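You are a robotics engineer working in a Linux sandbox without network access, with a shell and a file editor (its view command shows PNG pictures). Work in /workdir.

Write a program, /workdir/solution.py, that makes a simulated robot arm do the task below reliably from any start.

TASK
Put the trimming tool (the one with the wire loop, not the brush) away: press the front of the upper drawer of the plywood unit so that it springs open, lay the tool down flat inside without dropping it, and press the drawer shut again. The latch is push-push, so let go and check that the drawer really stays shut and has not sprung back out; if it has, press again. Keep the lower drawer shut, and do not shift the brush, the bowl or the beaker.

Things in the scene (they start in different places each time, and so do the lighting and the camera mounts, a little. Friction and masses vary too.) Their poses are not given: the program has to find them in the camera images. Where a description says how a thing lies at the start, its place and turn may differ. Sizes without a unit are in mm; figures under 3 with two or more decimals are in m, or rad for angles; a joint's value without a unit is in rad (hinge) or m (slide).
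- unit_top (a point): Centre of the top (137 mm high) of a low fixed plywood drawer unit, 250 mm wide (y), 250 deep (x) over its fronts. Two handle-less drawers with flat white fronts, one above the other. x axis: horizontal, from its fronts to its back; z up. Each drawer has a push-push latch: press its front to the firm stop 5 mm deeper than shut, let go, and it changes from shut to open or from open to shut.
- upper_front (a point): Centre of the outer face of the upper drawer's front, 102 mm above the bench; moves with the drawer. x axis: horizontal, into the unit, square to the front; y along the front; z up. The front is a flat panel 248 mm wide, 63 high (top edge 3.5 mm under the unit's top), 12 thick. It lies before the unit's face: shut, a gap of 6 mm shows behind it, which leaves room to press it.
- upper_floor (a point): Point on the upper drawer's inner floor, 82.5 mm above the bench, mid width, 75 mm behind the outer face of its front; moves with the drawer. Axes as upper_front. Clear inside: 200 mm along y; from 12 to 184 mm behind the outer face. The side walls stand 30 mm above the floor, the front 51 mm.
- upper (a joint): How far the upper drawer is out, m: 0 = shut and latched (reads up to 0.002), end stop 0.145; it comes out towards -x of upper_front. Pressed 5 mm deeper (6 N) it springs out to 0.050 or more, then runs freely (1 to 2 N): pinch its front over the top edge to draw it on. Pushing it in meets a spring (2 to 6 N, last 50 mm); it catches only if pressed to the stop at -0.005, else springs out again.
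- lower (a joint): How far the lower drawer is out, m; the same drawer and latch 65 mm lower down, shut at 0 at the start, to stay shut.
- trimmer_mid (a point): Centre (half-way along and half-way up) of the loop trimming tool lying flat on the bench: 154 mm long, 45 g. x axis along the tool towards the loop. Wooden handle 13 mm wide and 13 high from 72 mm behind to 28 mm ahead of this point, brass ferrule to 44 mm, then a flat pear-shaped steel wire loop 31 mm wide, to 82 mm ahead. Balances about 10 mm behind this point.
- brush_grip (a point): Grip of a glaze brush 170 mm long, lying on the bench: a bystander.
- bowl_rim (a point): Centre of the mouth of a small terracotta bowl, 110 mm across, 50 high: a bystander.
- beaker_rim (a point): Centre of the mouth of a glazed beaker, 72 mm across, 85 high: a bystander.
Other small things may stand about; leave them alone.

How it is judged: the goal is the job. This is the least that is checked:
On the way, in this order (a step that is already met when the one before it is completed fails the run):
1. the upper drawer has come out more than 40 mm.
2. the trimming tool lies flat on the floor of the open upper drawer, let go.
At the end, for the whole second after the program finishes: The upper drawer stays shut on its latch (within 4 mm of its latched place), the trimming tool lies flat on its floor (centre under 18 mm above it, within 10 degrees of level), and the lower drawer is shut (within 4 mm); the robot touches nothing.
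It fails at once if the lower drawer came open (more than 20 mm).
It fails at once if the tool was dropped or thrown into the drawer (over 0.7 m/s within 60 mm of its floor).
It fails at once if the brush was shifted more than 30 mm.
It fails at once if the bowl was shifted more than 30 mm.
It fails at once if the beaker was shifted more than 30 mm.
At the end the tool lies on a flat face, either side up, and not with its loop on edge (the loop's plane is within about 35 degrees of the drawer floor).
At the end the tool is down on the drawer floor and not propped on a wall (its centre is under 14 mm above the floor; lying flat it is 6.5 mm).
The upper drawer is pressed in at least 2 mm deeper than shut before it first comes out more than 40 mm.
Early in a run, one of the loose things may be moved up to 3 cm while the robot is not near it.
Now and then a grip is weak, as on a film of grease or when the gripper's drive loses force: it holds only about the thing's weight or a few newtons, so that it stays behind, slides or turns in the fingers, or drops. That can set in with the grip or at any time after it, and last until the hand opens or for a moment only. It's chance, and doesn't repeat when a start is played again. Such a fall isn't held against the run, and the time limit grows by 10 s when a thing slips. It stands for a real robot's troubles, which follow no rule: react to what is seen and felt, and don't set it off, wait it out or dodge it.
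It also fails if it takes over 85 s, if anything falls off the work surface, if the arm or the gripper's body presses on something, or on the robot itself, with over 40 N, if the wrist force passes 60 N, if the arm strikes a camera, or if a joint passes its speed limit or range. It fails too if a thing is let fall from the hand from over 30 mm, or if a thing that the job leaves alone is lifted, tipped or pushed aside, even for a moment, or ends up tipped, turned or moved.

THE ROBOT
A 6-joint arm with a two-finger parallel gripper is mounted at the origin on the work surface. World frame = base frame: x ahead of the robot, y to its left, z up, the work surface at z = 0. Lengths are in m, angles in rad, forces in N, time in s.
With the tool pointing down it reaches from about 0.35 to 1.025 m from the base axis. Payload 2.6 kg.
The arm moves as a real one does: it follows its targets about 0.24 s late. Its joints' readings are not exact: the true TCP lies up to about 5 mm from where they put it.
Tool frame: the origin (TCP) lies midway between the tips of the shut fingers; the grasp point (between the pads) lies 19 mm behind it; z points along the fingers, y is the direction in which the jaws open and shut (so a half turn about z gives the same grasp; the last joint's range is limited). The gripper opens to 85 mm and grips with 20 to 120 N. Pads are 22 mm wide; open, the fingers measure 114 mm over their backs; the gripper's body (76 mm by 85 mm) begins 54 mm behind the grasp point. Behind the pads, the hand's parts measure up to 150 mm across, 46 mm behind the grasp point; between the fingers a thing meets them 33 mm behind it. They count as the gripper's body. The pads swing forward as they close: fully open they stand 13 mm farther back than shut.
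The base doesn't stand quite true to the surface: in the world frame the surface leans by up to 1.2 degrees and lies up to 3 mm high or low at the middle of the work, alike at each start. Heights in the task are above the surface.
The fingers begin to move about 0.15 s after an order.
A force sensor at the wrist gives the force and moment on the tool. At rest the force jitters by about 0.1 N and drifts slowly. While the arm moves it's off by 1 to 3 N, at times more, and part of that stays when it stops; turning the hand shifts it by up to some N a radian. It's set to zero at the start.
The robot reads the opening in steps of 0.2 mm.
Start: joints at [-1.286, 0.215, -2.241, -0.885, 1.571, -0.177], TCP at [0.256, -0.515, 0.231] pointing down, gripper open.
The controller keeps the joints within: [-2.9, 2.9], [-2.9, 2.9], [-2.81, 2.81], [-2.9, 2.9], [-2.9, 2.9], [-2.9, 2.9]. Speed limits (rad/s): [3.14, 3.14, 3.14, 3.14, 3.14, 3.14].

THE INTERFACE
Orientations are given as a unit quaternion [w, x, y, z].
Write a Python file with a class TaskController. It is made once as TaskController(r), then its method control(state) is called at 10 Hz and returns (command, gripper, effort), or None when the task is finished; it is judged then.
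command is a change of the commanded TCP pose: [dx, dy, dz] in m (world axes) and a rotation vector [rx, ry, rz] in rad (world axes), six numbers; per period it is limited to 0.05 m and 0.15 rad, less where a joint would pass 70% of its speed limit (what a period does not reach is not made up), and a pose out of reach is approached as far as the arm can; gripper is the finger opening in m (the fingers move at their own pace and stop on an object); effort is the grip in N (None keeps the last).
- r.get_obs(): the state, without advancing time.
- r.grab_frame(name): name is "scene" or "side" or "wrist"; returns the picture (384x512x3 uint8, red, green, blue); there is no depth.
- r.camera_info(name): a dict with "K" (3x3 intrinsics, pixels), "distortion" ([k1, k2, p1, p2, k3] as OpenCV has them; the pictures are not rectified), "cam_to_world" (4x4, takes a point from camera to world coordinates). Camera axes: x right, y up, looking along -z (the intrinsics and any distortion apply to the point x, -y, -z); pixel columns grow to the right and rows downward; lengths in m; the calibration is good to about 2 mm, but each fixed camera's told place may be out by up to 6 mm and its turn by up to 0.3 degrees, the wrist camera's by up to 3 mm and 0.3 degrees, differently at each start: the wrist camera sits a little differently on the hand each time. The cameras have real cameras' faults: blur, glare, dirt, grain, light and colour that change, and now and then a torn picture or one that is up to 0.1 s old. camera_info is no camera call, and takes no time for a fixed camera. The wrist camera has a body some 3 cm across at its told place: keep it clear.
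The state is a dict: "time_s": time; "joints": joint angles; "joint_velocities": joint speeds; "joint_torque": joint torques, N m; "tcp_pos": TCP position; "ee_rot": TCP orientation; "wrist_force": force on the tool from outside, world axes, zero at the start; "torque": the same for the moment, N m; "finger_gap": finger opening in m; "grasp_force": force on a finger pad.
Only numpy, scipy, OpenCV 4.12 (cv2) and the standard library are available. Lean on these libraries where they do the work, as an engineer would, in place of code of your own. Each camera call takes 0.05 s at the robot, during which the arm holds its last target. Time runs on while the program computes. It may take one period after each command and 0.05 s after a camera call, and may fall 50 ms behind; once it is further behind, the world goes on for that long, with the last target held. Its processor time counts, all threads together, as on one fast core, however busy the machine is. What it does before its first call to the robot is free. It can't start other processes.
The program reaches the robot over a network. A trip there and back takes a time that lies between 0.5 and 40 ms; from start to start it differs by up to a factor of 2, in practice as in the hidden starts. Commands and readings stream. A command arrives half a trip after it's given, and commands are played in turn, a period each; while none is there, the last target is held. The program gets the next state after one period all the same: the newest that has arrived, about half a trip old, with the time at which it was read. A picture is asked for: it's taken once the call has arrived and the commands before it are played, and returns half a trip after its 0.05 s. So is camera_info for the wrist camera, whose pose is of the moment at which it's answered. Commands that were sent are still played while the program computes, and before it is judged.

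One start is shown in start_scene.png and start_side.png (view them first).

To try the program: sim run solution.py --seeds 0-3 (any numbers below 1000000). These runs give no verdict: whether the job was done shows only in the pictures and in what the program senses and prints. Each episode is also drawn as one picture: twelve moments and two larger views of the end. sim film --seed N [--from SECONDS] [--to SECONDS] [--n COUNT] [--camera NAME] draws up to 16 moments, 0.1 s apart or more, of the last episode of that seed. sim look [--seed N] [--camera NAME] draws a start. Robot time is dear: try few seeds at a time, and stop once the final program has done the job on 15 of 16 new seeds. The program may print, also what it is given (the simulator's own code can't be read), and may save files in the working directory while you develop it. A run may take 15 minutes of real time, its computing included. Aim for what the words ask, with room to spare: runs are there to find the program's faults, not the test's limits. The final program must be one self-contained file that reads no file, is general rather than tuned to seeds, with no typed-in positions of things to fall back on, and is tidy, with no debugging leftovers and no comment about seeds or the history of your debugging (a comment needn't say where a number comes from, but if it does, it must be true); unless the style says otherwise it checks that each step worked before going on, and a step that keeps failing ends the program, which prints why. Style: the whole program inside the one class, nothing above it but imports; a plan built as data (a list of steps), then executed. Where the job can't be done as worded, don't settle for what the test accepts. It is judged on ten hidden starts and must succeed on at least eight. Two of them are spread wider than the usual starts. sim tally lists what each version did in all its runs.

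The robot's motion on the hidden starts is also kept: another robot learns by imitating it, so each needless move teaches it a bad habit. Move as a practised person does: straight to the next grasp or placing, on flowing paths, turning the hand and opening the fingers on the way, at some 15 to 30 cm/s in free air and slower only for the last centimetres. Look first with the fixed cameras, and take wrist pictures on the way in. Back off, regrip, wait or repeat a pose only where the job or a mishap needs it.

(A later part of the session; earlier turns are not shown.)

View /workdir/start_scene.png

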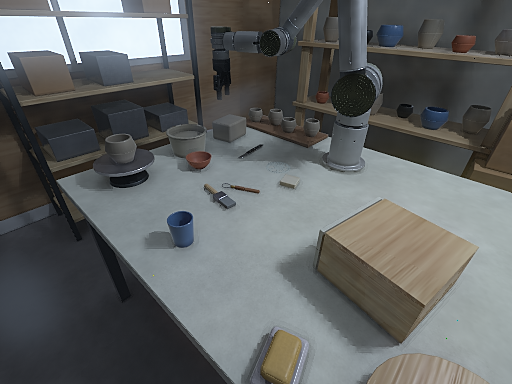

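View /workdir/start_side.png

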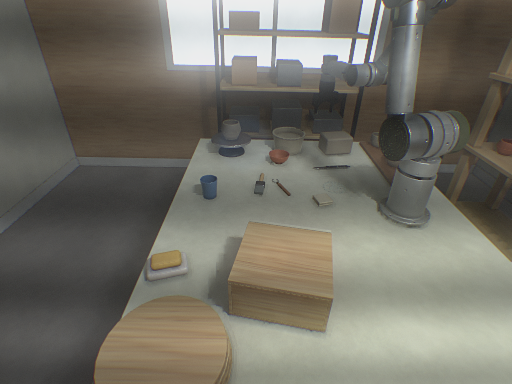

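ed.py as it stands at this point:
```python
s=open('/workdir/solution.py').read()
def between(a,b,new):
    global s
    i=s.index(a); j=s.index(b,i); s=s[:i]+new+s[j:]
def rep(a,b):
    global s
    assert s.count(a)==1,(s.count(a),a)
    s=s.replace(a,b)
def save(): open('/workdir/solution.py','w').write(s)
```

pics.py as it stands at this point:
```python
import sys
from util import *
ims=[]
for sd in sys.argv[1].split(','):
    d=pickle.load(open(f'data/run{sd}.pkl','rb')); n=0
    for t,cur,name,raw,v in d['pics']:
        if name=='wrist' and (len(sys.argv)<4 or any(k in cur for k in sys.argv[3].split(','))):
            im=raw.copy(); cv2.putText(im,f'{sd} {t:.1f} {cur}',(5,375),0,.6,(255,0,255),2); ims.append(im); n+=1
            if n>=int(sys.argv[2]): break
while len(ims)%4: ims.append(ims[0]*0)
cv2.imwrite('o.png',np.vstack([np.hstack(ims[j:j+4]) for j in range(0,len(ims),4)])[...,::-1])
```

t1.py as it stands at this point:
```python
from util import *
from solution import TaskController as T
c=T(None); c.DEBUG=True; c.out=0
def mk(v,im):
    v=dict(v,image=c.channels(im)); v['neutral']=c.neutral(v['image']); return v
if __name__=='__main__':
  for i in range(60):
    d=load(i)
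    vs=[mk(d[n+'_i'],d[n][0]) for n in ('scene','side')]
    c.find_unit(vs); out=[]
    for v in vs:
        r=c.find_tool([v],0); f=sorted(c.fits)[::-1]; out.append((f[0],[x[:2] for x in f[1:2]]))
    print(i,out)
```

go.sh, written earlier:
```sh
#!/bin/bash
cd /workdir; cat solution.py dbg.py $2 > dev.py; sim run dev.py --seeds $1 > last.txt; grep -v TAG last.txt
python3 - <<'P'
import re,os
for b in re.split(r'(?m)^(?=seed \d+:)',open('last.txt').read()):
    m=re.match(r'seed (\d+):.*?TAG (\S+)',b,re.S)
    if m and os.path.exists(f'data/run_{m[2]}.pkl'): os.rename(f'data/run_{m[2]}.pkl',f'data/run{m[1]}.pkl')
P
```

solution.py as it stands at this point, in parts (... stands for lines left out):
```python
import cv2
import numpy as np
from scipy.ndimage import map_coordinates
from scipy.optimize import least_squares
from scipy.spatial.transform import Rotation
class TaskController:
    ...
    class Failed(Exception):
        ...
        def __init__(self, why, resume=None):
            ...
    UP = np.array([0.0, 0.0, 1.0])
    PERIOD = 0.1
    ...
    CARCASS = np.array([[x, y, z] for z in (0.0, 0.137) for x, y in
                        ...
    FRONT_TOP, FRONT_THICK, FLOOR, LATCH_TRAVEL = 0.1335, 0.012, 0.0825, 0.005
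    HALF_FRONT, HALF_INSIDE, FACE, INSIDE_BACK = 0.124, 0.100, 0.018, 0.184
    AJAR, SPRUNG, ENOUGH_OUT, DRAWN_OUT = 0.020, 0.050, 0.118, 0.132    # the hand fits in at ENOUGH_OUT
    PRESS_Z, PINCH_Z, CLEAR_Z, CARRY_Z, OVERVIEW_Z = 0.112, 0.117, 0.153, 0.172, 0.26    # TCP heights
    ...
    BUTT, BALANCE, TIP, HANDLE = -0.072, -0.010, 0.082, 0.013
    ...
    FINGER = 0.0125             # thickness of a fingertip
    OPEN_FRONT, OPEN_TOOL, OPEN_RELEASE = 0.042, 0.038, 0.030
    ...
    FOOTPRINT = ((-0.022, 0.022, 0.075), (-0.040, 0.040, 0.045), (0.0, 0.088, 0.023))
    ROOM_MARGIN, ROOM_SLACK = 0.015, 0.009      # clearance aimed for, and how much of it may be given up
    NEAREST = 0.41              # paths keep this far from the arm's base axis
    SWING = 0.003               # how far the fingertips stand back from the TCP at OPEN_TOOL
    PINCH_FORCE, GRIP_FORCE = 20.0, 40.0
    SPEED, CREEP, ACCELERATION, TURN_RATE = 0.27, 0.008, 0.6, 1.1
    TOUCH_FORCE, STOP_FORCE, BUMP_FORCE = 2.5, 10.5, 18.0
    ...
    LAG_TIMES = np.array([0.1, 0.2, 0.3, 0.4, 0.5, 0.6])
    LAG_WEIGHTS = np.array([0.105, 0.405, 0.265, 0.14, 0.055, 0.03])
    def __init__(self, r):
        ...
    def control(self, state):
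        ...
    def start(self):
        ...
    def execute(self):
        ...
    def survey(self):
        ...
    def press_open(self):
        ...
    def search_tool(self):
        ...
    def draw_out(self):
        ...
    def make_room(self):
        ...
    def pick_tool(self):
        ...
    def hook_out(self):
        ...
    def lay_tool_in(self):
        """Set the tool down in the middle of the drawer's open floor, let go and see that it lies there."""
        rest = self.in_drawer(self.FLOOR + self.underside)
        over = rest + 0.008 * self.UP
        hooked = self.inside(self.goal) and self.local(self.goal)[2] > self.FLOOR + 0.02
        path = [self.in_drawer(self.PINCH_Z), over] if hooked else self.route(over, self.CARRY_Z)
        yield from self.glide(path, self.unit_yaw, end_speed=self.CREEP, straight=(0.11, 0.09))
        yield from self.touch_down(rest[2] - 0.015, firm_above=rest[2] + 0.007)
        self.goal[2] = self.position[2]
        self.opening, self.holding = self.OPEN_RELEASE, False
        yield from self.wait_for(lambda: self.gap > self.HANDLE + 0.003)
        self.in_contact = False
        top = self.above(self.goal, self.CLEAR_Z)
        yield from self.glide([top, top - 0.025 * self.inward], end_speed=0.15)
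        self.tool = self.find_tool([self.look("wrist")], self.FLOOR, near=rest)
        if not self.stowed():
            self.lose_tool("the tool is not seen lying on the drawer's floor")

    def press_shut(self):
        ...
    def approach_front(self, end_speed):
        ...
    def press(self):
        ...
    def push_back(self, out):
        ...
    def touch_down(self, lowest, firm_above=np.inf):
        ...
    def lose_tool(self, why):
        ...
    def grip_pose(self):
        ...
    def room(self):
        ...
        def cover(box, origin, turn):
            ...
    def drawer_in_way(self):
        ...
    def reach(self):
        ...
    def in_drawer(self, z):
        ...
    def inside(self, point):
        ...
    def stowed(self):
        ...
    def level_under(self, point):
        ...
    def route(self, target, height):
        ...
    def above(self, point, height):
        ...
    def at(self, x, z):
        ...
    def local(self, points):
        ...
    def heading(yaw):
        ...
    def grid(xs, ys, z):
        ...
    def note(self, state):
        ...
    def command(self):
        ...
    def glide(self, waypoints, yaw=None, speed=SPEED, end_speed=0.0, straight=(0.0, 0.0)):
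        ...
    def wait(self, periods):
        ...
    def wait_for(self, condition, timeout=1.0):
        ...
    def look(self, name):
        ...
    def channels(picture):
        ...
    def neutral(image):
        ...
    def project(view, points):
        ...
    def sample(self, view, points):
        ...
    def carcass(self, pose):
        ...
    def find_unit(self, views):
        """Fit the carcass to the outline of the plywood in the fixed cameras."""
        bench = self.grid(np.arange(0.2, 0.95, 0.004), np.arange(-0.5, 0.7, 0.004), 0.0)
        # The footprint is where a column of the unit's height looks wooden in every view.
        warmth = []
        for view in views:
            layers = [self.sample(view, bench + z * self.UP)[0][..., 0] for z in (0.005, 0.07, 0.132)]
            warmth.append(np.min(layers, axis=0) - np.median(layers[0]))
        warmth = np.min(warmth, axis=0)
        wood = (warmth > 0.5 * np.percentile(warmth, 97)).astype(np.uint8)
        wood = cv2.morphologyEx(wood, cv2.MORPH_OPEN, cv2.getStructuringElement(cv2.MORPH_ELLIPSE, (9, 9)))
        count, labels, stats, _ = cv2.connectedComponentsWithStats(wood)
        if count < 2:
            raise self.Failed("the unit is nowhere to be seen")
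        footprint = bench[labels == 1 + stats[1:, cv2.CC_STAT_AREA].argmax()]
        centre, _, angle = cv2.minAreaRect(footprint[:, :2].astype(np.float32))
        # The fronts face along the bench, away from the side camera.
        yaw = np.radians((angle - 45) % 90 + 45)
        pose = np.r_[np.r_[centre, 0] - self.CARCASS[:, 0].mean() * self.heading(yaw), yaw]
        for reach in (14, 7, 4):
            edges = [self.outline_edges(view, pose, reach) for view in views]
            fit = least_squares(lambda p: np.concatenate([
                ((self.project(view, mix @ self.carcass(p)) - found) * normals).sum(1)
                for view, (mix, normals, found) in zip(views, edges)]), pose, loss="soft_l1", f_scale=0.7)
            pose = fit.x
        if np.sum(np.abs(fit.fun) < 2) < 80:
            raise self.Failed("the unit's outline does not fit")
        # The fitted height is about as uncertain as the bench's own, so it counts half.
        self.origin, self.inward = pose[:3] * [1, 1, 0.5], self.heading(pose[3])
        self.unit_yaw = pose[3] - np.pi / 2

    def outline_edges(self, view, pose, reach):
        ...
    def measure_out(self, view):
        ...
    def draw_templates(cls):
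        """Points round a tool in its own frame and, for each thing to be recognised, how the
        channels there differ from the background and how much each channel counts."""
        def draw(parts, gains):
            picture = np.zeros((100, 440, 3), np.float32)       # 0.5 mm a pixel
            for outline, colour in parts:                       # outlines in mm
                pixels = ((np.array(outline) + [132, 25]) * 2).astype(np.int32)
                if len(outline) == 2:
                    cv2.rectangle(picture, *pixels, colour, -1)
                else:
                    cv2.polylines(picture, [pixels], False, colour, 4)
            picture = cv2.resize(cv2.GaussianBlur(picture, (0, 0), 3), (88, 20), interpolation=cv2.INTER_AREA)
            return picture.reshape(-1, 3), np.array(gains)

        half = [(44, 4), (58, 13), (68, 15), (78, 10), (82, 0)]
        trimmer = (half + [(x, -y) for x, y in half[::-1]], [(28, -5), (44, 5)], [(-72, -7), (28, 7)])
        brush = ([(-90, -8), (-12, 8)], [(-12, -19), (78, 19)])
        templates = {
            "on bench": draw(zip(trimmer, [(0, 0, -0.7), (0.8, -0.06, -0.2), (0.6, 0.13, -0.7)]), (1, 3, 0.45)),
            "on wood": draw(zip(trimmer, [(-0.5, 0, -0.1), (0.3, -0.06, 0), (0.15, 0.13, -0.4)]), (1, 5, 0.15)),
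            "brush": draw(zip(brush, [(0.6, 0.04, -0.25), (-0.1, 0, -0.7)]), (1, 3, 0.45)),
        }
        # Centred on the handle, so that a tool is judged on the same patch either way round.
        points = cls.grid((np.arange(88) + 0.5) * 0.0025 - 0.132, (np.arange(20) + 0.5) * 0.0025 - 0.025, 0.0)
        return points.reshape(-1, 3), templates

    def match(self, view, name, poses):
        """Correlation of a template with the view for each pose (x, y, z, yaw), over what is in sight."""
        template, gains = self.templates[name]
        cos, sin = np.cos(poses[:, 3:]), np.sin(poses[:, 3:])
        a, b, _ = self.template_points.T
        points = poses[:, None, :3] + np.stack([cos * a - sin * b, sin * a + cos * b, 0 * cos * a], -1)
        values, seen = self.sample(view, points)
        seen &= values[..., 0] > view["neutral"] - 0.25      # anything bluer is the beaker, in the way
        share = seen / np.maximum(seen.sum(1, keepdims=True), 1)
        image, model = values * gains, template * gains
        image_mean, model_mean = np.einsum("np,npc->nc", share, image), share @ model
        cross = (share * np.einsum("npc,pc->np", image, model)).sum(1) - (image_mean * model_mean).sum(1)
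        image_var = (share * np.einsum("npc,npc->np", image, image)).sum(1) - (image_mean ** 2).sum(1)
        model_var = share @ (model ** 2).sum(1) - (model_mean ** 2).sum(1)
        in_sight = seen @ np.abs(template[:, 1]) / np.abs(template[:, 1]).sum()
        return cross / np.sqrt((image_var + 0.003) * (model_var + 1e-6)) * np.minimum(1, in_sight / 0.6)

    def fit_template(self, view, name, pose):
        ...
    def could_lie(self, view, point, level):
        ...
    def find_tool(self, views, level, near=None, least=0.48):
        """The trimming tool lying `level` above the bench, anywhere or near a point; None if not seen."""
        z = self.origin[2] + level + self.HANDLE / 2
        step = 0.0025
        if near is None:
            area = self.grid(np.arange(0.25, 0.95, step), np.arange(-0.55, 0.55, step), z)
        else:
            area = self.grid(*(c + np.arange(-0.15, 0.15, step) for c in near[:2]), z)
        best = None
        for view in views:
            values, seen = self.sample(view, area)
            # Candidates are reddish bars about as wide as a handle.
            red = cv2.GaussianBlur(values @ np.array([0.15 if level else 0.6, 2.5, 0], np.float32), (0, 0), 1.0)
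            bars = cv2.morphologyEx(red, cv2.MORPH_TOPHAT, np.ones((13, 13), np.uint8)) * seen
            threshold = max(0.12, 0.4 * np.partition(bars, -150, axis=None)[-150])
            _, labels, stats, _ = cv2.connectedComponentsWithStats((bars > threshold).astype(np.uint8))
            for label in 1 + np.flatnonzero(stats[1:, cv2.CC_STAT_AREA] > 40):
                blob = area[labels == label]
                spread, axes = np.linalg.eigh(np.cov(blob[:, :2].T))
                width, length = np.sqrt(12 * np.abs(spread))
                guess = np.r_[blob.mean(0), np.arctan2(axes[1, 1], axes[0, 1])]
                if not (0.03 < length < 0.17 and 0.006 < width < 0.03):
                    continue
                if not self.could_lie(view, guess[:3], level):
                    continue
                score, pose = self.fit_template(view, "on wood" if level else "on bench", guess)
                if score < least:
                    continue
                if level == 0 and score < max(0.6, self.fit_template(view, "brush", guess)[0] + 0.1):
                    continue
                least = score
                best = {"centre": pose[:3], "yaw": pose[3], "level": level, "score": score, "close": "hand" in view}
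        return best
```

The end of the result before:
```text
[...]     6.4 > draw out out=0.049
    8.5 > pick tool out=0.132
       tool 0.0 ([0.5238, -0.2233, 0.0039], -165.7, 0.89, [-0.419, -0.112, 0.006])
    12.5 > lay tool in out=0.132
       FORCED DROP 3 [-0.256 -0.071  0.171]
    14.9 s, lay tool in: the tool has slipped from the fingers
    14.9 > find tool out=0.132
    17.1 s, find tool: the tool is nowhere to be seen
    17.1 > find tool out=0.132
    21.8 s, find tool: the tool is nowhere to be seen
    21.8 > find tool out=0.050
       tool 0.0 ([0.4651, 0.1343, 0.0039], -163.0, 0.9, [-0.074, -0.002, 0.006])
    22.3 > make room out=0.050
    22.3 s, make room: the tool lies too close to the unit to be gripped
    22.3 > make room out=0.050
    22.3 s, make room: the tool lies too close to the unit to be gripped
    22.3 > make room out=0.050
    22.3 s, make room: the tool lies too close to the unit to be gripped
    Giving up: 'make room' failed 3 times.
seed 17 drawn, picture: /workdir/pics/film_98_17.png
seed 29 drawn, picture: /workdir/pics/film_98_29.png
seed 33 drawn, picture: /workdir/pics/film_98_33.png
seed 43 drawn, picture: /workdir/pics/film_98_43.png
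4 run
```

```bash
cd /workdir; python3 - <<'E'
from ed import *
rep("        # The fitted height is about as uncertain as the bench's own, so it counts half.\n","        # The fitted height scatters more than the bench's own can, so only a part of it is believed.\n")
rep("pose[:3] * [1, 1, 0.5]","pose[:3] * [1, 1, 0.3]")
rep("over = rest + 0.008","over = rest + 0.006")
rep("        # The fitted height scatters more than the bench's own can, so only a part of it is believed.\n","        # The fitted height is noisy, so only a part of it is believed; touch settles the rest.\n")
save()
E
sim run solution.py --seeds 100-107
```

```text
seed 100: ran (23.47 s, 0.17 s of it while the program computed)
  peaks (forces smoothed over 0.04 s; joint_speed as a share of its limit): {'wrist_N': 19.76, 'joint_speed': 0.37}
  printed:
    Done after 22.1 s: the tool is in the drawer and the drawer stays shut.
seed 101: ran (23.12 s, 0.24 s of it while the program computed)
  peaks (forces smoothed over 0.04 s; joint_speed as a share of its limit): {'wrist_N': 17.66, 'joint_speed': 0.41}
  printed:
    Done after 21.8 s: the tool is in the drawer and the drawer stays shut.
seed 102: ran (26.94 s, 0.47 s of it while the program computed)
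  peaks (forces smoothed over 0.04 s; joint_speed as a share of its limit): {'wrist_N': 19.54, 'joint_speed': 0.3}
  printed:
    11.5 s, pick tool: the tool is not where it was taken to be
    Done after 25.6 s: the tool is in the drawer and the drawer stays shut.
seed 103: ran (24.58 s, 0.14 s of it while the program computed)
  peaks (forces smoothed over 0.04 s; joint_speed as a share of its limit): {'wrist_N': 17.03, 'joint_speed': 0.54}
  printed:
    Done after 23.3 s: the tool is in the drawer and the drawer stays shut.
seed 104: ran (23.34 s, 0.25 s of it while the program computed)
  peaks (forces smoothed over 0.04 s; joint_speed as a share of its limit): {'wrist_N': 19.28, 'joint_speed': 0.46}
  printed:
    Done after 22.0 s: the tool is in the drawer and the drawer stays shut.
seed 105: ran (25.25 s, 0.16 s of it while the program computed)
  peaks (forces smoothed over 0.04 s; joint_speed as a share of its limit): {'wrist_N': 21.55, 'joint_speed': 0.21}
  printed:
    Done after 23.9 s: the tool is in the drawer and the drawer stays shut.
seed 106: ran (23.37 s, 0.28 s of it while the program computed)
  peaks (forces smoothed over 0.04 s; joint_speed as a share of its limit): {'wrist_N': 17.2, 'joint_speed': 0.44}
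  printed:
    Done after 22.1 s: the tool is in the drawer and the drawer stays shut.
seed 107: ran (23.32 s, 0.23 s of it while the program computed)
  peaks (forces smoothed over 0.04 s; joint_speed as a share of its limit): {'wrist_N': 23.01, 'joint_speed': 0.45}
  printed:
    Done after 22.0 s: the tool is in the drawer and the drawer stays shut.
seed 100 drawn, picture: /workdir/pics/film_106_100.png
seed 101 drawn, picture: /workdir/pics/film_106_101.png
seed 102 drawn, picture: /workdir/pics/film_106_102.png
seed 103 drawn, picture: /workdir/pics/film_106_103.png
seed 104 drawn, picture: /workdir/pics/film_106_104.png
seed 105 drawn, picture: /workdir/pics/film_106_105.png
seed 106 drawn, picture: /workdir/pics/film_106_106.png
seed 107 drawn, picture: /workdir/pics/film_106_107.png
8 run
```

```bash
cd /workdir; ./go.sh 102; python3 pics.py 102 8
```

View /workdir/o.png

View /workdir/pics/film_106_102.png

```text
seed 102: ran (27.3 s, 0.44 s of it while the program computed)
  peaks (forces smoothed over 0.04 s; joint_speed as a share of its limit): {'wrist_N': 19.21, 'joint_speed': 0.3}
  printed:
    0.0 > survey out=0.000
       tool 0.0 ([0.5147, -0.2059, 0.0062], 87.9, 0.89, [-0.295, -0.097, 0.006])
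    0.5 > press open out=0.000
       stop at [ -7.5   0.6 109.9] shift -1.3
       out 0.049
       tool 0.0 ([0.492, -0.2097, 0.0062], 88.4, 0.89, [-0.3, -0.075, 0.006])
    6.1 > draw out out=0.049
    8.4 > pick tool out=0.132
       tool 0.0 None
       tool 0.0 None
    11.5 s, pick tool: the tool is not where it was taken to be
    11.5 > find tool out=0.132
       tool 0.0 None
       tool 0.0825 None
       tool 0.137 None
       tool 0.0 ([0.4924, -0.2092, 0.0062], 87.8, 0.86, [-0.3, -0.075, 0.006])
       tool 0.0825 None
       tool 0.137 None
    12.7 > pick tool out=0.132
       tool 0.0 None
       tool 0.0 ([0.4875, -0.218, 0.0062], 88.5, 0.77, [-0.309, -0.071, 0.006])
       touch at -1.3 mm vs expected; pos [ 0.4866 -0.2291 -0.0046] z0 -0.0003
    16.1 > lay tool in out=0.132
       touch at -3.3 mm vs expected; pos [0.4562 0.0458 0.0781] z0 -0.0003
       tool 0.0825 ([0.4454, 0.041, 0.0887], 173.1, 0.66, [-0.057, 0.001, 0.089])
    21.6 > press shut out=0.132
       stop at [ -7.5   3.  110.2] shift 0.0
       out 0.000
    Done after 26.0 s: the tool is in the drawer and the drawer stays shut.
seed 102 drawn, picture: /workdir/pics/film_107_102.png
1 run
```

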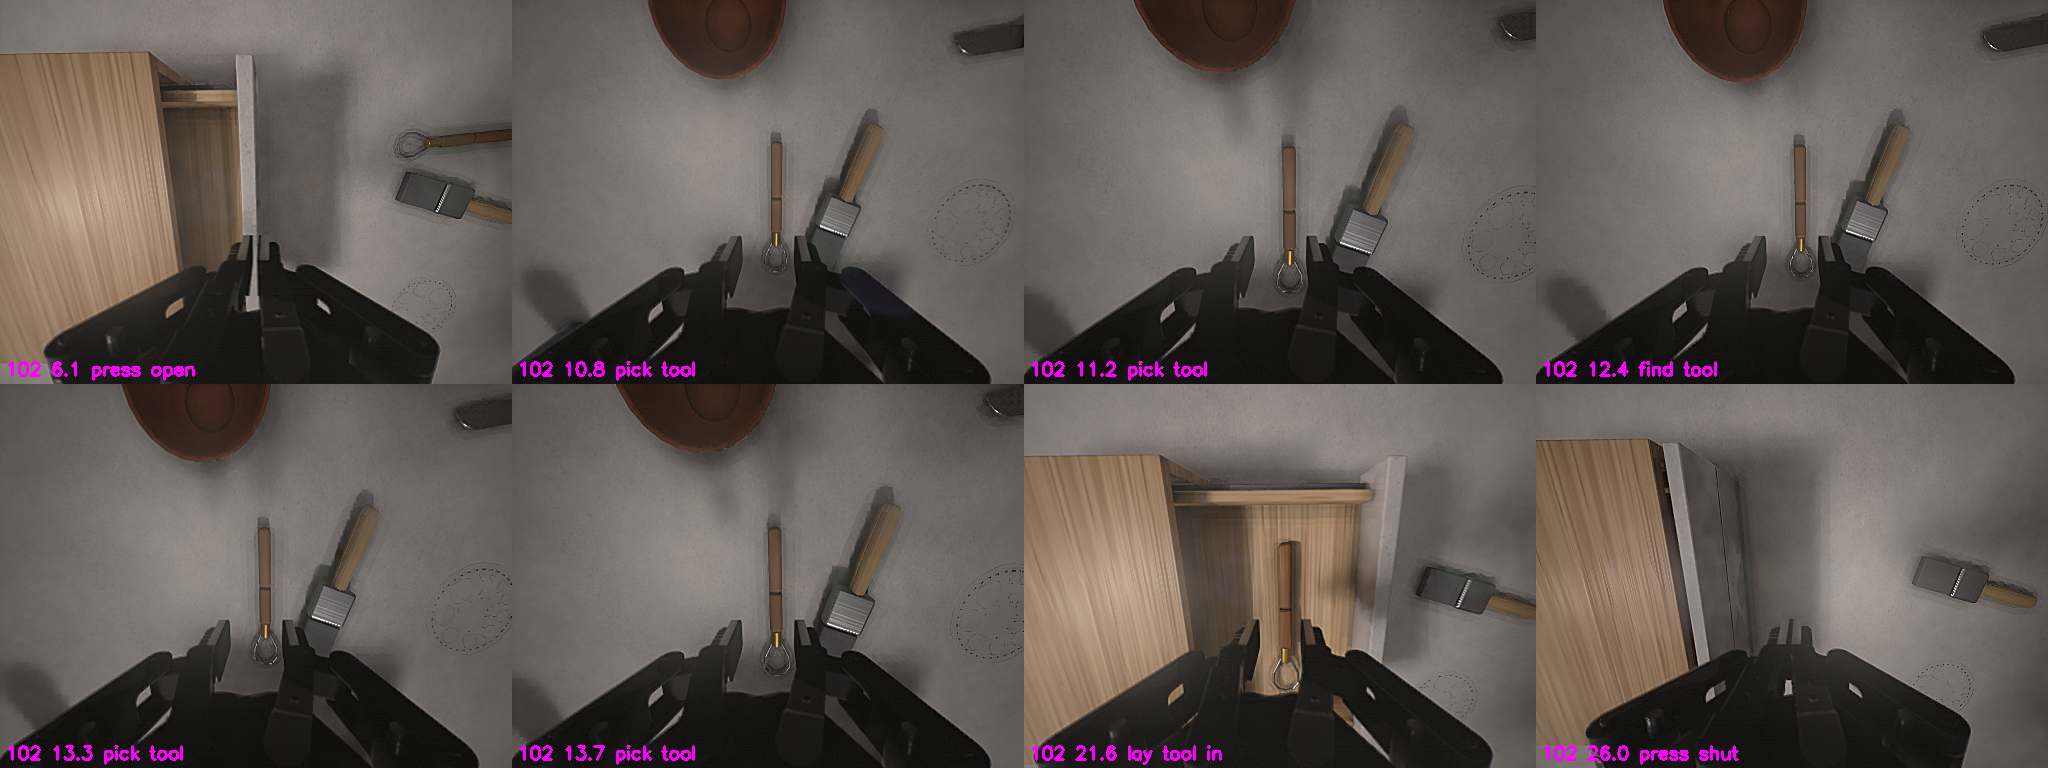

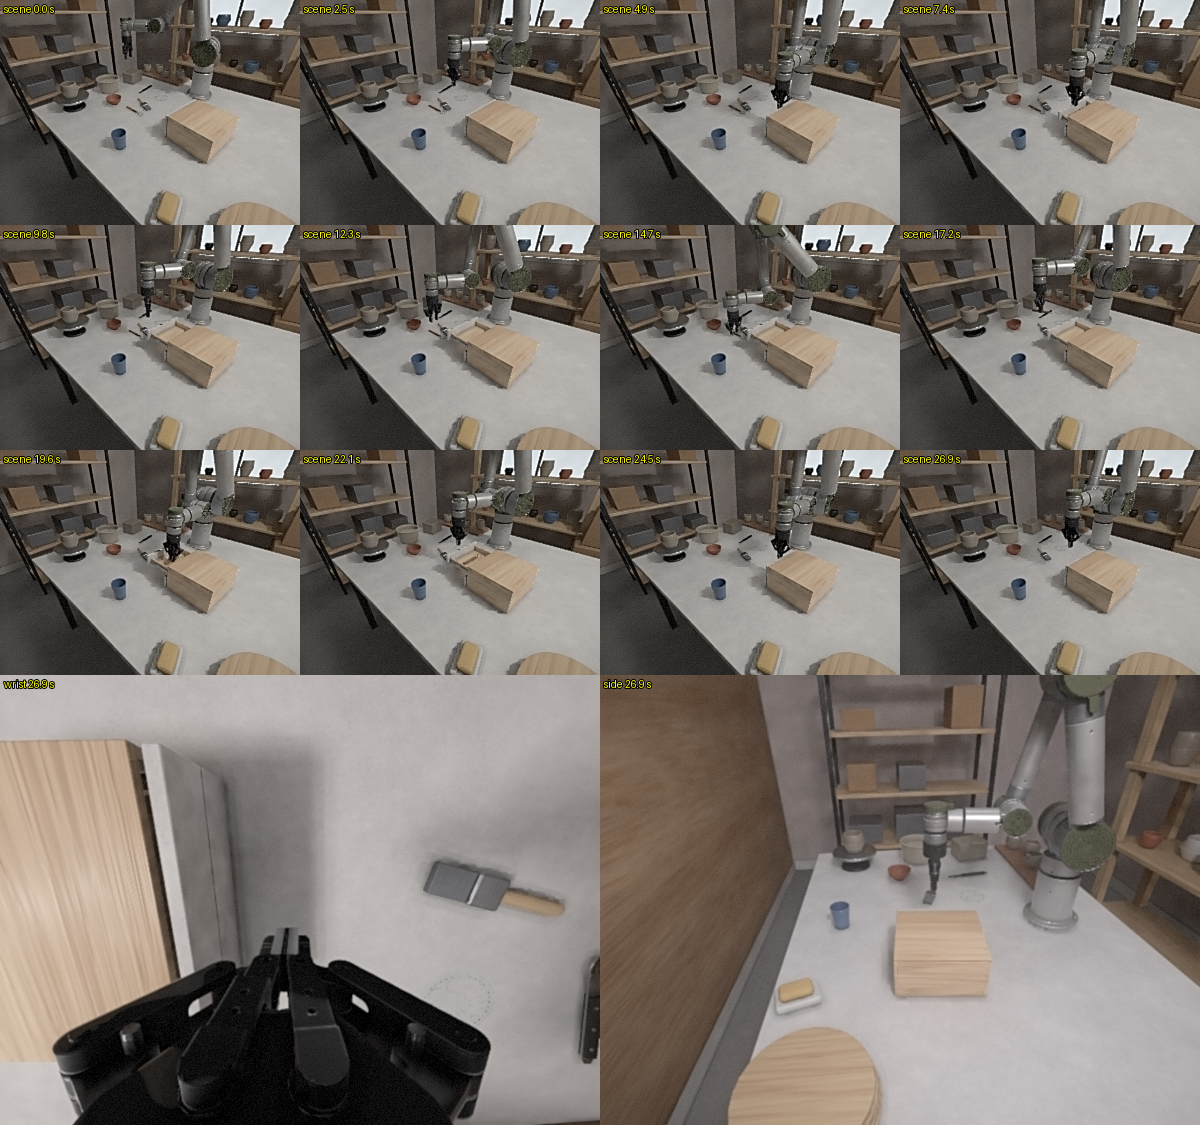

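```bash
cd /workdir; cat > t5.py <<'E'
from t1 import *
d=pickle.load(open('data/run102.pkl','rb')); c.origin,c.inward,c.unit_yaw,c.wrist_mount=d['origin'],d['inward'],d['unit_yaw'],d['mount']; c.out=.132
ims=[]
for t,cur,name,raw,v in d['pics']:
    if name=='wrist' and 10<t<14:
        v=mk(v,raw); area=c.grid(*(x+np.arange(-.15,.15,.0025) for x in (.49,-.21)),.006)
        val,seen=c.sample(v,area); red=cv2.GaussianBlur(val@np.array([.6,2.5,0],np.float32),(0,0),1.)
        bars=cv2.morphologyEx(red,cv2.MORPH_TOPHAT,np.ones((13,13),np.uint8))*seen; th=.4*np.partition(bars,-150,axis=None)[-150]
        g=np.array([.4875,-.23,.006,1.545]); print(t,th,c.fit_template(v,'on bench',g),c.fit_template(v,'brush',g)[0])
        ims.append(np.vstack([np.clip(bars*250,0,255),(bars>th)*255]).astype(np.uint8))
cv2.imwrite('o.png',cv2.resize(np.hstack(ims),None,fx=3,fy=3,interpolation=0))
E
python3 t5.py
```

View /workdir/o.png

```text
10.825 0.122339144 (np.float64(0.745446857187831), array([ 0.4868, -0.218 ,  0.006 ,  1.545 ])) 0.6626001950425932
11.225 0.14505683 (np.float64(0.7439469550780434), array([ 0.4873, -0.218 ,  0.006 ,  1.557 ])) 0.6445574025852339
12.4167 0.13238211 (np.float64(0.7447530039046542), array([ 0.4873, -0.218 ,  0.006 ,  1.545 ])) 0.6458141280988294
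13.3 0.13710609 (np.float64(0.74597836144091), array([ 0.4868, -0.219 ,  0.006 ,  1.545 ])) 0.6465700424319835
13.7 0.15807651 (np.float64(0.7704456807654033), array([ 0.4873, -0.218 ,  0.006 ,  1.545 ])) 0.6398938465197479
```

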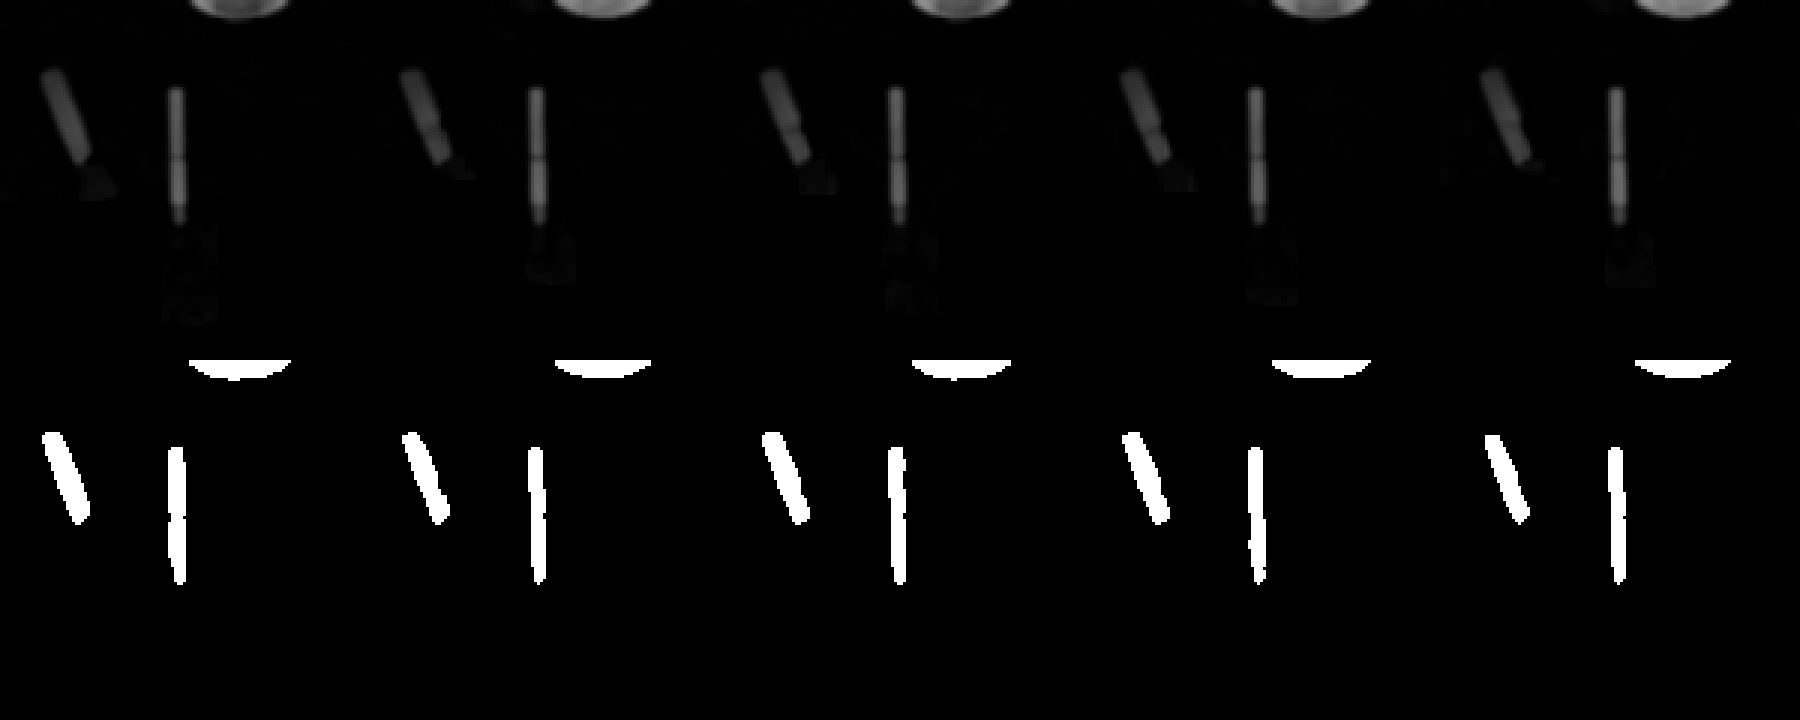

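```bash
cd /workdir; cat > t6.py <<'E'
from t1 import *
import glob
cases=[]
for f in sorted(glob.glob('data/run[0-9]*.pkl')):
    d=pickle.load(open(f,'rb')); fr=(d['origin'],d['inward'],d['unit_yaw'],d['mount'])
    c.origin,c.inward,c.unit_yaw,c.wrist_mount=fr
    for t,cur,name,raw,v in d['pics']:
        if name!='wrist' or cur not in('pick tool','press open','press shut'): continue
        v=mk(v,raw); c.out=0.05; got=[]
        orig=c.fit_template
        def spy(view,n,g):
            if n=='on bench': got.append(g)
            return orig(view,n,g)
        c.fit_template=spy; c.find_tool([v],0,v['hand'][:3,3] if cur=='pick tool' else None); del c.fit_template
        for g in got: cases.append((f[8:-4],cur,v,fr,g))
base=dict(c.templates); R=[]
for sd,cur,v,fr,g in cases:
    c.wrist_mount=fr[3]; row=[]
    for gains in ((1,3,.45),(1,4,.15),(1,6,.15)):
        c.templates={k:(t,np.array(gains)) for k,(t,_) in base.items()}
        row+= [c.fit_template(v,'on bench',g)[0],c.fit_template(v,'brush',g)[0]]
    istool=cur=='pick tool' and np.linalg.norm((g[:3]-v['hand'][:3,3])[:2])<.05
    if max(row)>.55: R.append((istool,row[2],sd,cur,np.round(row,2)))
for r in sorted(R,key=lambda r:r[:2]): print(r[0],r[2],r[3],r[4])
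E
python3 t6.py
```

```text
False 2 press open [0.34 0.61 0.33 0.62 0.27 0.55]
False 30 press open [0.4  0.61 0.38 0.61 0.26 0.51]
False 54 press open [0.51 0.8  0.51 0.84 0.39 0.78]
False 9 press shut [0.43 0.55 0.52 0.63 0.54 0.62]
False 8 press open [0.45 0.45 0.52 0.51 0.57 0.53]
False 102 pick tool [0.49 0.66 0.53 0.77 0.47 0.7 ]
False 15 pick tool [0.47 0.55 0.53 0.72 0.49 0.69]
False 17 press shut [0.47 0.7  0.54 0.81 0.49 0.79]
False 102 pick tool [0.5  0.62 0.56 0.78 0.52 0.74]
False 102 pick tool [0.51 0.62 0.57 0.81 0.53 0.76]
False 102 pick tool [0.53 0.68 0.58 0.8  0.54 0.77]
False 2 pick tool [0.55 0.72 0.61 0.78 0.59 0.74]
False 30 press shut [0.62 0.79 0.61 0.8  0.47 0.7 ]
False 43 pick tool [0.56 0.63 0.62 0.85 0.59 0.84]
False 2 pick tool [0.58 0.7  0.64 0.76 0.6  0.72]
False 53 press shut [0.61 0.82 0.64 0.88 0.61 0.85]
False 21 press open [0.64 0.79 0.65 0.79 0.65 0.76]
False 8 pick tool [0.53 0.71 0.66 0.83 0.67 0.82]
False 102 press shut [0.6  0.76 0.66 0.88 0.62 0.87]
False 27 press open [0.63 0.81 0.71 0.9  0.66 0.9 ]
False 102 press open [0.66 0.79 0.72 0.81 0.65 0.75]
False 2 press shut [0.69 0.86 0.74 0.9  0.68 0.88]
False 29 press open [0.78 0.79 0.75 0.76 0.69 0.69]
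False 27 press shut [0.68 0.79 0.76 0.88 0.71 0.88]
False 21 pick tool [0.66 0.76 0.78 0.85 0.77 0.84]
False 102 press open [0.81 0.66 0.79 0.66 0.74 0.63]
False 27 press open [0.8  0.54 0.84 0.66 0.87 0.65]
False 4 press open [0.87 0.71 0.89 0.74 0.88 0.73]
False 7 press open [0.86 0.52 0.89 0.63 0.88 0.62]
False 16 press open [0.86 0.55 0.89 0.66 0.89 0.63]
False 30 press open [0.86 0.62 0.89 0.67 0.88 0.64]
False 3 press open [0.88 0.6  0.9  0.61 0.91 0.6 ]
False 2 press open [0.88 0.62 0.9  0.65 0.91 0.64]
False 9 press open [0.89 0.69 0.91 0.74 0.91 0.71]
False 54 press open [0.91 0.55 0.94 0.68 0.95 0.66]
False 56 press open [0.92 0.8  0.94 0.81 0.95 0.78]
True 1 pick tool [0.68 0.49 0.71 0.49 0.74 0.47]
True 29 pick tool [0.77 0.41 0.72 0.51 0.66 0.45]
True 29 pick tool [0.79 0.49 0.78 0.56 0.73 0.52]
True 9 pick tool [0.72 0.49 0.81 0.46 0.84 0.45]
True 9 pick tool [0.74 0.53 0.83 0.51 0.86 0.49]
True 6 pick tool [0.79 0.58 0.83 0.71 0.82 0.68]
True 9 pick tool [0.76 0.55 0.84 0.53 0.87 0.51]
True 102 pick tool [0.75 0.64 0.84 0.58 0.86 0.56]
True 102 pick tool [0.74 0.65 0.84 0.6  0.86 0.57]
True 102 pick tool [0.75 0.66 0.84 0.59 0.86 0.58]
True 30 pick tool [0.79 0.61 0.86 0.63 0.84 0.6 ]
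True 2 pick tool [0.77 0.53 0.86 0.57 0.88 0.57]
True 102 pick tool [0.77 0.64 0.86 0.59 0.87 0.58]
True 2 pick tool [0.8  0.58 0.89 0.61 0.9  0.6 ]
True 14 pick tool [0.87 0.54 0.89 0.61 0.89 0.58]
True 7 pick tool [0.83 0.5  0.89 0.57 0.91 0.56]
True 14 pick tool [0.86 0.51 0.89 0.61 0.89 0.58]
True 5 pick tool [0.79 0.47 0.89 0.59 0.9  0.58]
True 0 pick tool [0.84 0.51 0.89 0.62 0.9  0.61]
True 17 pick tool [0.81 0.56 0.89 0.61 0.91 0.58]
True 4 pick tool [0.85 0.51 0.9  0.63 0.9  0.63]
True 53 pick tool [0.84 0.62 0.9  0.63 0.91 0.62]
True 3 pick tool [0.83 0.58 0.91 0.58 0.92 0.58]
True 8 pick tool [0.87 0.46 0.91 0.55 0.92 0.55]
True 17 pick tool [0.87 0.51 0.91 0.62 0.92 0.62]
True 15 pick tool [0.85 0.52 0.91 0.61 0.92 0.61]
True 43 pick tool [0.86 0.51 0.91 0.61 0.92 0.6 ]
True 56 pick tool [0.9  0.53 0.91 0.6  0.92 0.59]
True 27 pick tool [0.82 0.57 0.91 0.59 0.93 0.59]
True 21 pick tool [0.84 0.49 0.92 0.6  0.93 0.58]
True 44 pick tool [0.82 0.6  0.92 0.62 0.93 0.6 ]
True 43 pick tool [0.84 0.63 0.92 0.62 0.93 0.62]
True 27 pick tool [0.84 0.6  0.92 0.6  0.94 0.59]
True 54 pick tool [0.87 0.58 0.92 0.67 0.93 0.65]
True 16 pick tool [0.81 0.57 0.92 0.61 0.94 0.6 ]
True 1 pick tool [0.88 0.53 0.92 0.65 0.92 0.64]
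True 33 pick tool [0.89 0.52 0.93 0.63 0.94 0.62]
True 21 pick tool [0.88 0.5  0.93 0.6  0.94 0.59]
True 16 pick tool [0.87 0.55 0.94 0.64 0.95 0.63]
True 12 pick tool [0.85 0.51 0.94 0.63 0.95 0.63]
```

```bash
cd /workdir; python3 - <<'E'
from ed import *
rep("channels there differ from the background and how much each channel counts.","channels there differ from the background.")
rep("def draw(parts, gains):","def draw(parts):")
rep("return picture.reshape(-1, 3), np.array(gains)","return picture.reshape(-1, 3)")
rep("(0.6, 0.13, -0.7)]), (1, 3, 0.45)),","(0.6, 0.13, -0.7)])),")
rep("(0.15, 0.13, -0.4)]), (1, 5, 0.15)),","(0.15, 0.13, -0.4)])),")
rep("(-0.1, 0, -0.7)]), (1, 3, 0.45)),","(-0.1, 0, -0.7)])),")
rep("        template, gains = self.templates[name]\n",'''        template = self.templates[name]
        # Under the hand and in the drawer there are hard shadows, so brightness counts for little.
        gains = np.array((1, 4.5, 0.15) if "hand" in view or name == "on wood" else (1, 3, 0.45))
''')
rep('''                if level == 0 and score < max(0.6, self.fit_template(view, "brush", guess)[0] + 0.1):''','''                if level == 0 and score < max(0.6, self.fit_template(view, "brush", guess)[0] + 0.06):''')
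save()
E
cat > t7.py <<'E'
from t1 import *
import glob
bad=0
for i in range(60):
    d=load(i); vs=[mk(d[n+'_i'],d[n][0]) for n in ('scene','side')]; c.out=0; c.find_unit(vs); t=c.find_tool(vs,0)
    if t is None or t['score']<.72: print('survey',i,t and t['score'])
for f in sorted(glob.glob('data/run[0-9]*.pkl')):
    d=pickle.load(open(f,'rb')); c.origin,c.inward,c.unit_yaw,c.wrist_mount=d['origin'],d['inward'],d['unit_yaw'],d['mount']; o=[]
    for t,cur,name,raw,v in d['pics']:
        if name!='wrist' or cur not in('pick tool','lay tool in','press shut'): continue
        v=mk(v,raw); c.out=.132 if cur=='lay tool in' else 0
        c.tool=c.find_tool([v],c.FLOOR if cur=='lay tool in' else 0,v['hand'][:3,3] if cur!='press shut' else None); o.append(f"{cur[:5]}:{c.tool and round(c.tool['score'],2)}"+('' if cur!='lay tool in' else f'/{c.stowed()}'))
    print(f[8:-4],*o)
E
python3 t7.py; sim run solution.py --seeds 200-207
```

```text
survey 28 0.6559061545782329
survey 44 0.6539775647836719
0 pick :0.9 lay t:0.71/True press:None
1 pick :0.92 lay t:0.88/True pick :0.72 lay t:0.81/False press:None
102 pick :0.85 pick :0.85 pick :0.85 pick :0.86 lay t:0.64/True press:None
12 pick :0.94 lay t:0.77/True press:None
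14 pick :0.89 pick :0.89 lay t:0.67/True press:None
15 pick :0.91 press:None
16 pick :0.94 pick :0.93 lay t:0.78/True press:None
17 pick :0.91 pick :0.9 lay t:0.81/True press:None
2 pick :0.87 pick :0.89 lay t:0.81/True press:None
21 pick :0.94 pick :0.92 lay t:0.81/True press:None
27 pick :0.93 pick :0.92 lay t:0.76/True press:None
29 pick :0.77 pick :0.7 lay t:0.64/True press:None
3 pick :0.91 lay t:0.69/True press:None
30 pick :0.85 lay t:0.81/True press:None
33 pick :0.93
4 pick :0.9 lay t:0.8/True press:None
43 pick :0.92 pick :0.91 lay t:0.83/True press:None
44 pick :0.92 lay t:0.76/True press:None
5 pick :0.89 lay t:0.54/True press:None
53 pick :0.9 lay t:0.78/True press:None
54 pick :0.93
56 pick :0.92 lay t:0.72/True press:None
6 pick :0.83 press:None
7 pick :0.89 lay t:0.72/True press:None
8 pick :0.91 press:None
9 pick :0.85 pick :0.82 pick :0.84 lay t:0.73/True press:None
seed 200: ran (30.56 s, 0.28 s of it while the program computed)
  peaks (forces smoothed over 0.04 s; joint_speed as a share of its limit): {'wrist_N': 30.23, 'joint_speed': 0.29}
  printed:
    17.5 s, lay tool in: the tool is not seen lying on the drawer's floor
    Done after 29.2 s: the tool is in the drawer and the drawer stays shut.
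seed 201: ran (23.97 s, 0.24 s of it while the program computed)
  peaks (forces smoothed over 0.04 s; joint_speed as a share of its limit): {'wrist_N': 17.96, 'joint_speed': 0.26}
  printed:
    Done after 22.7 s: the tool is in the drawer and the drawer stays shut.
seed 202: ran (24.25 s, 0.16 s of it while the program computed)
  peaks (forces smoothed over 0.04 s; joint_speed as a share of its limit): {'wrist_N': 18.63, 'joint_speed': 0.48}
  printed:
    Done after 22.9 s: the tool is in the drawer and the drawer stays shut.
seed 203: ran (23.8 s, 0.21 s of it while the program computed)
  peaks (forces smoothed over 0.04 s; joint_speed as a share of its limit): {'wrist_N': 18.9, 'joint_speed': 0.44}
  printed:
    Done after 22.5 s: the tool is in the drawer and the drawer stays shut.
seed 204: ran (24.17 s, 0.17 s of it while the program computed)
  peaks (forces smoothed over 0.04 s; joint_speed as a share of its limit): {'wrist_N': 19.64, 'joint_speed': 0.48}
  printed:
    Done after 22.9 s: the tool is in the drawer and the drawer stays shut.
seed 205: ran (23.48 s, 0.19 s of it while the program computed)
  peaks (forces smoothed over 0.04 s; joint_speed as a share of its limit): {'wrist_N': 17.66, 'joint_speed': 0.48}
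  printed:
    Done after 22.2 s: the tool is in the drawer and the drawer stays shut.
seed 206: ran (22.14 s, 0.15 s of it while the program computed)
  peaks (forces smoothed over 0.04 s; joint_speed as a share of its limit): {'wrist_N': 22.55, 'joint_speed': 0.23}
  printed:
    Done after 20.8 s: the tool is in the drawer and the drawer stays shut.
seed 207: ran (24.47 s, 0.28 s of it while the program computed)
  peaks (forces smoothed over 0.04 s; joint_speed as a share of its limit): {'wrist_N': 20.45, 'joint_speed': 0.3}
  printed:
    Done after 23.2 s: the tool is in the drawer and the drawer stays shut.
seed 200 drawn, picture: /workdir/pics/film_115_200.png
seed 201 drawn, picture: /workdir/pics/film_115_201.png
seed 202 drawn, picture: /workdir/pics/film_115_202.png
seed 203 drawn, picture: /workdir/pics/film_115_203.png
seed 204 drawn, picture: /workdir/pics/film_115_204.png
seed 205 drawn, picture: /workdir/pics/film_115_205.png
seed 206 drawn, picture: /workdir/pics/film_115_206.png
seed 207 drawn, picture: /workdir/pics/film_115_207.png
8 run
```

```bash
cd /workdir; sim film --seed 200 --from 12 --to 25 --n 16 --camera wrist; ./go.sh 200; python3 pics.py 200 8
```

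View /workdir/o.png

```text
picture: /workdir/pics/part_0_200.png
seed 200: ran (30.55 s, 0.28 s of it while the program computed)
  peaks (forces smoothed over 0.04 s; joint_speed as a share of its limit): {'wrist_N': 29.8, 'joint_speed': 0.29}
  printed:
    0.0 > survey out=0.000
       tool 0.0 ([0.5181, -0.2998, 0.004], 307.9, 0.77, [-0.48, -0.146, 0.006])
    0.5 > press open out=0.000
       stop at [ -7.5   1.1 109.1] shift -1.7
       out 0.049
       tool 0.0 ([0.4984, -0.2757, 0.004], 127.6, 0.83, [-0.458, -0.123, 0.006])
    6.4 > draw out out=0.049
    8.6 > pick tool out=0.132
       tool 0.0 ([0.5177, -0.2938, 0.004], 310.3, 0.79, [-0.473, -0.145, 0.006])
       touch at 1.3 mm vs expected; pos [ 0.5122 -0.2854 -0.0042] z0 -0.0025
    12.9 > lay tool in out=0.132
       touch at 7.0 mm vs expected; pos [0.4429 0.1497 0.0857] z0 -0.0025
       tool 0.0825 ([0.4171, 0.1561, 0.0865], 169.3, 0.77, [-0.048, 0.035, 0.089])
    17.6 s, lay tool in: the tool is not seen lying on the drawer's floor
    17.6 > find tool out=0.132
       tool 0.0 None
       tool 0.0825 ([0.4207, 0.1566, 0.0865], 167.5, 0.77, [-0.047, 0.031, 0.089])
       tool 0.137 None
    18.4 > pick tool out=0.132
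       tool 0.0825 ([0.4186, 0.1567, 0.0865], 168.0, 0.76, [-0.047, 0.033, 0.089])
       touch at -1.4 mm vs expected; pos [0.4258 0.1551 0.0755] z0 -0.0025
    21.2 > lay tool in out=0.132
       touch at -1.0 mm vs expected; pos [0.4593 0.1439 0.0776] z0 -0.0025
       tool 0.0825 ([0.4564, 0.1421, 0.0865], 168.0, 0.72, [-0.055, -0.006, 0.089])
    24.8 > press shut out=0.132
       stop at [ -7.3  -0.4 111.6] shift 0.0
       out 0.000
    Done after 29.2 s: the tool is in the drawer and the drawer stays shut.
seed 200 drawn, picture: /workdir/pics/film_116_200.png
1 run
```

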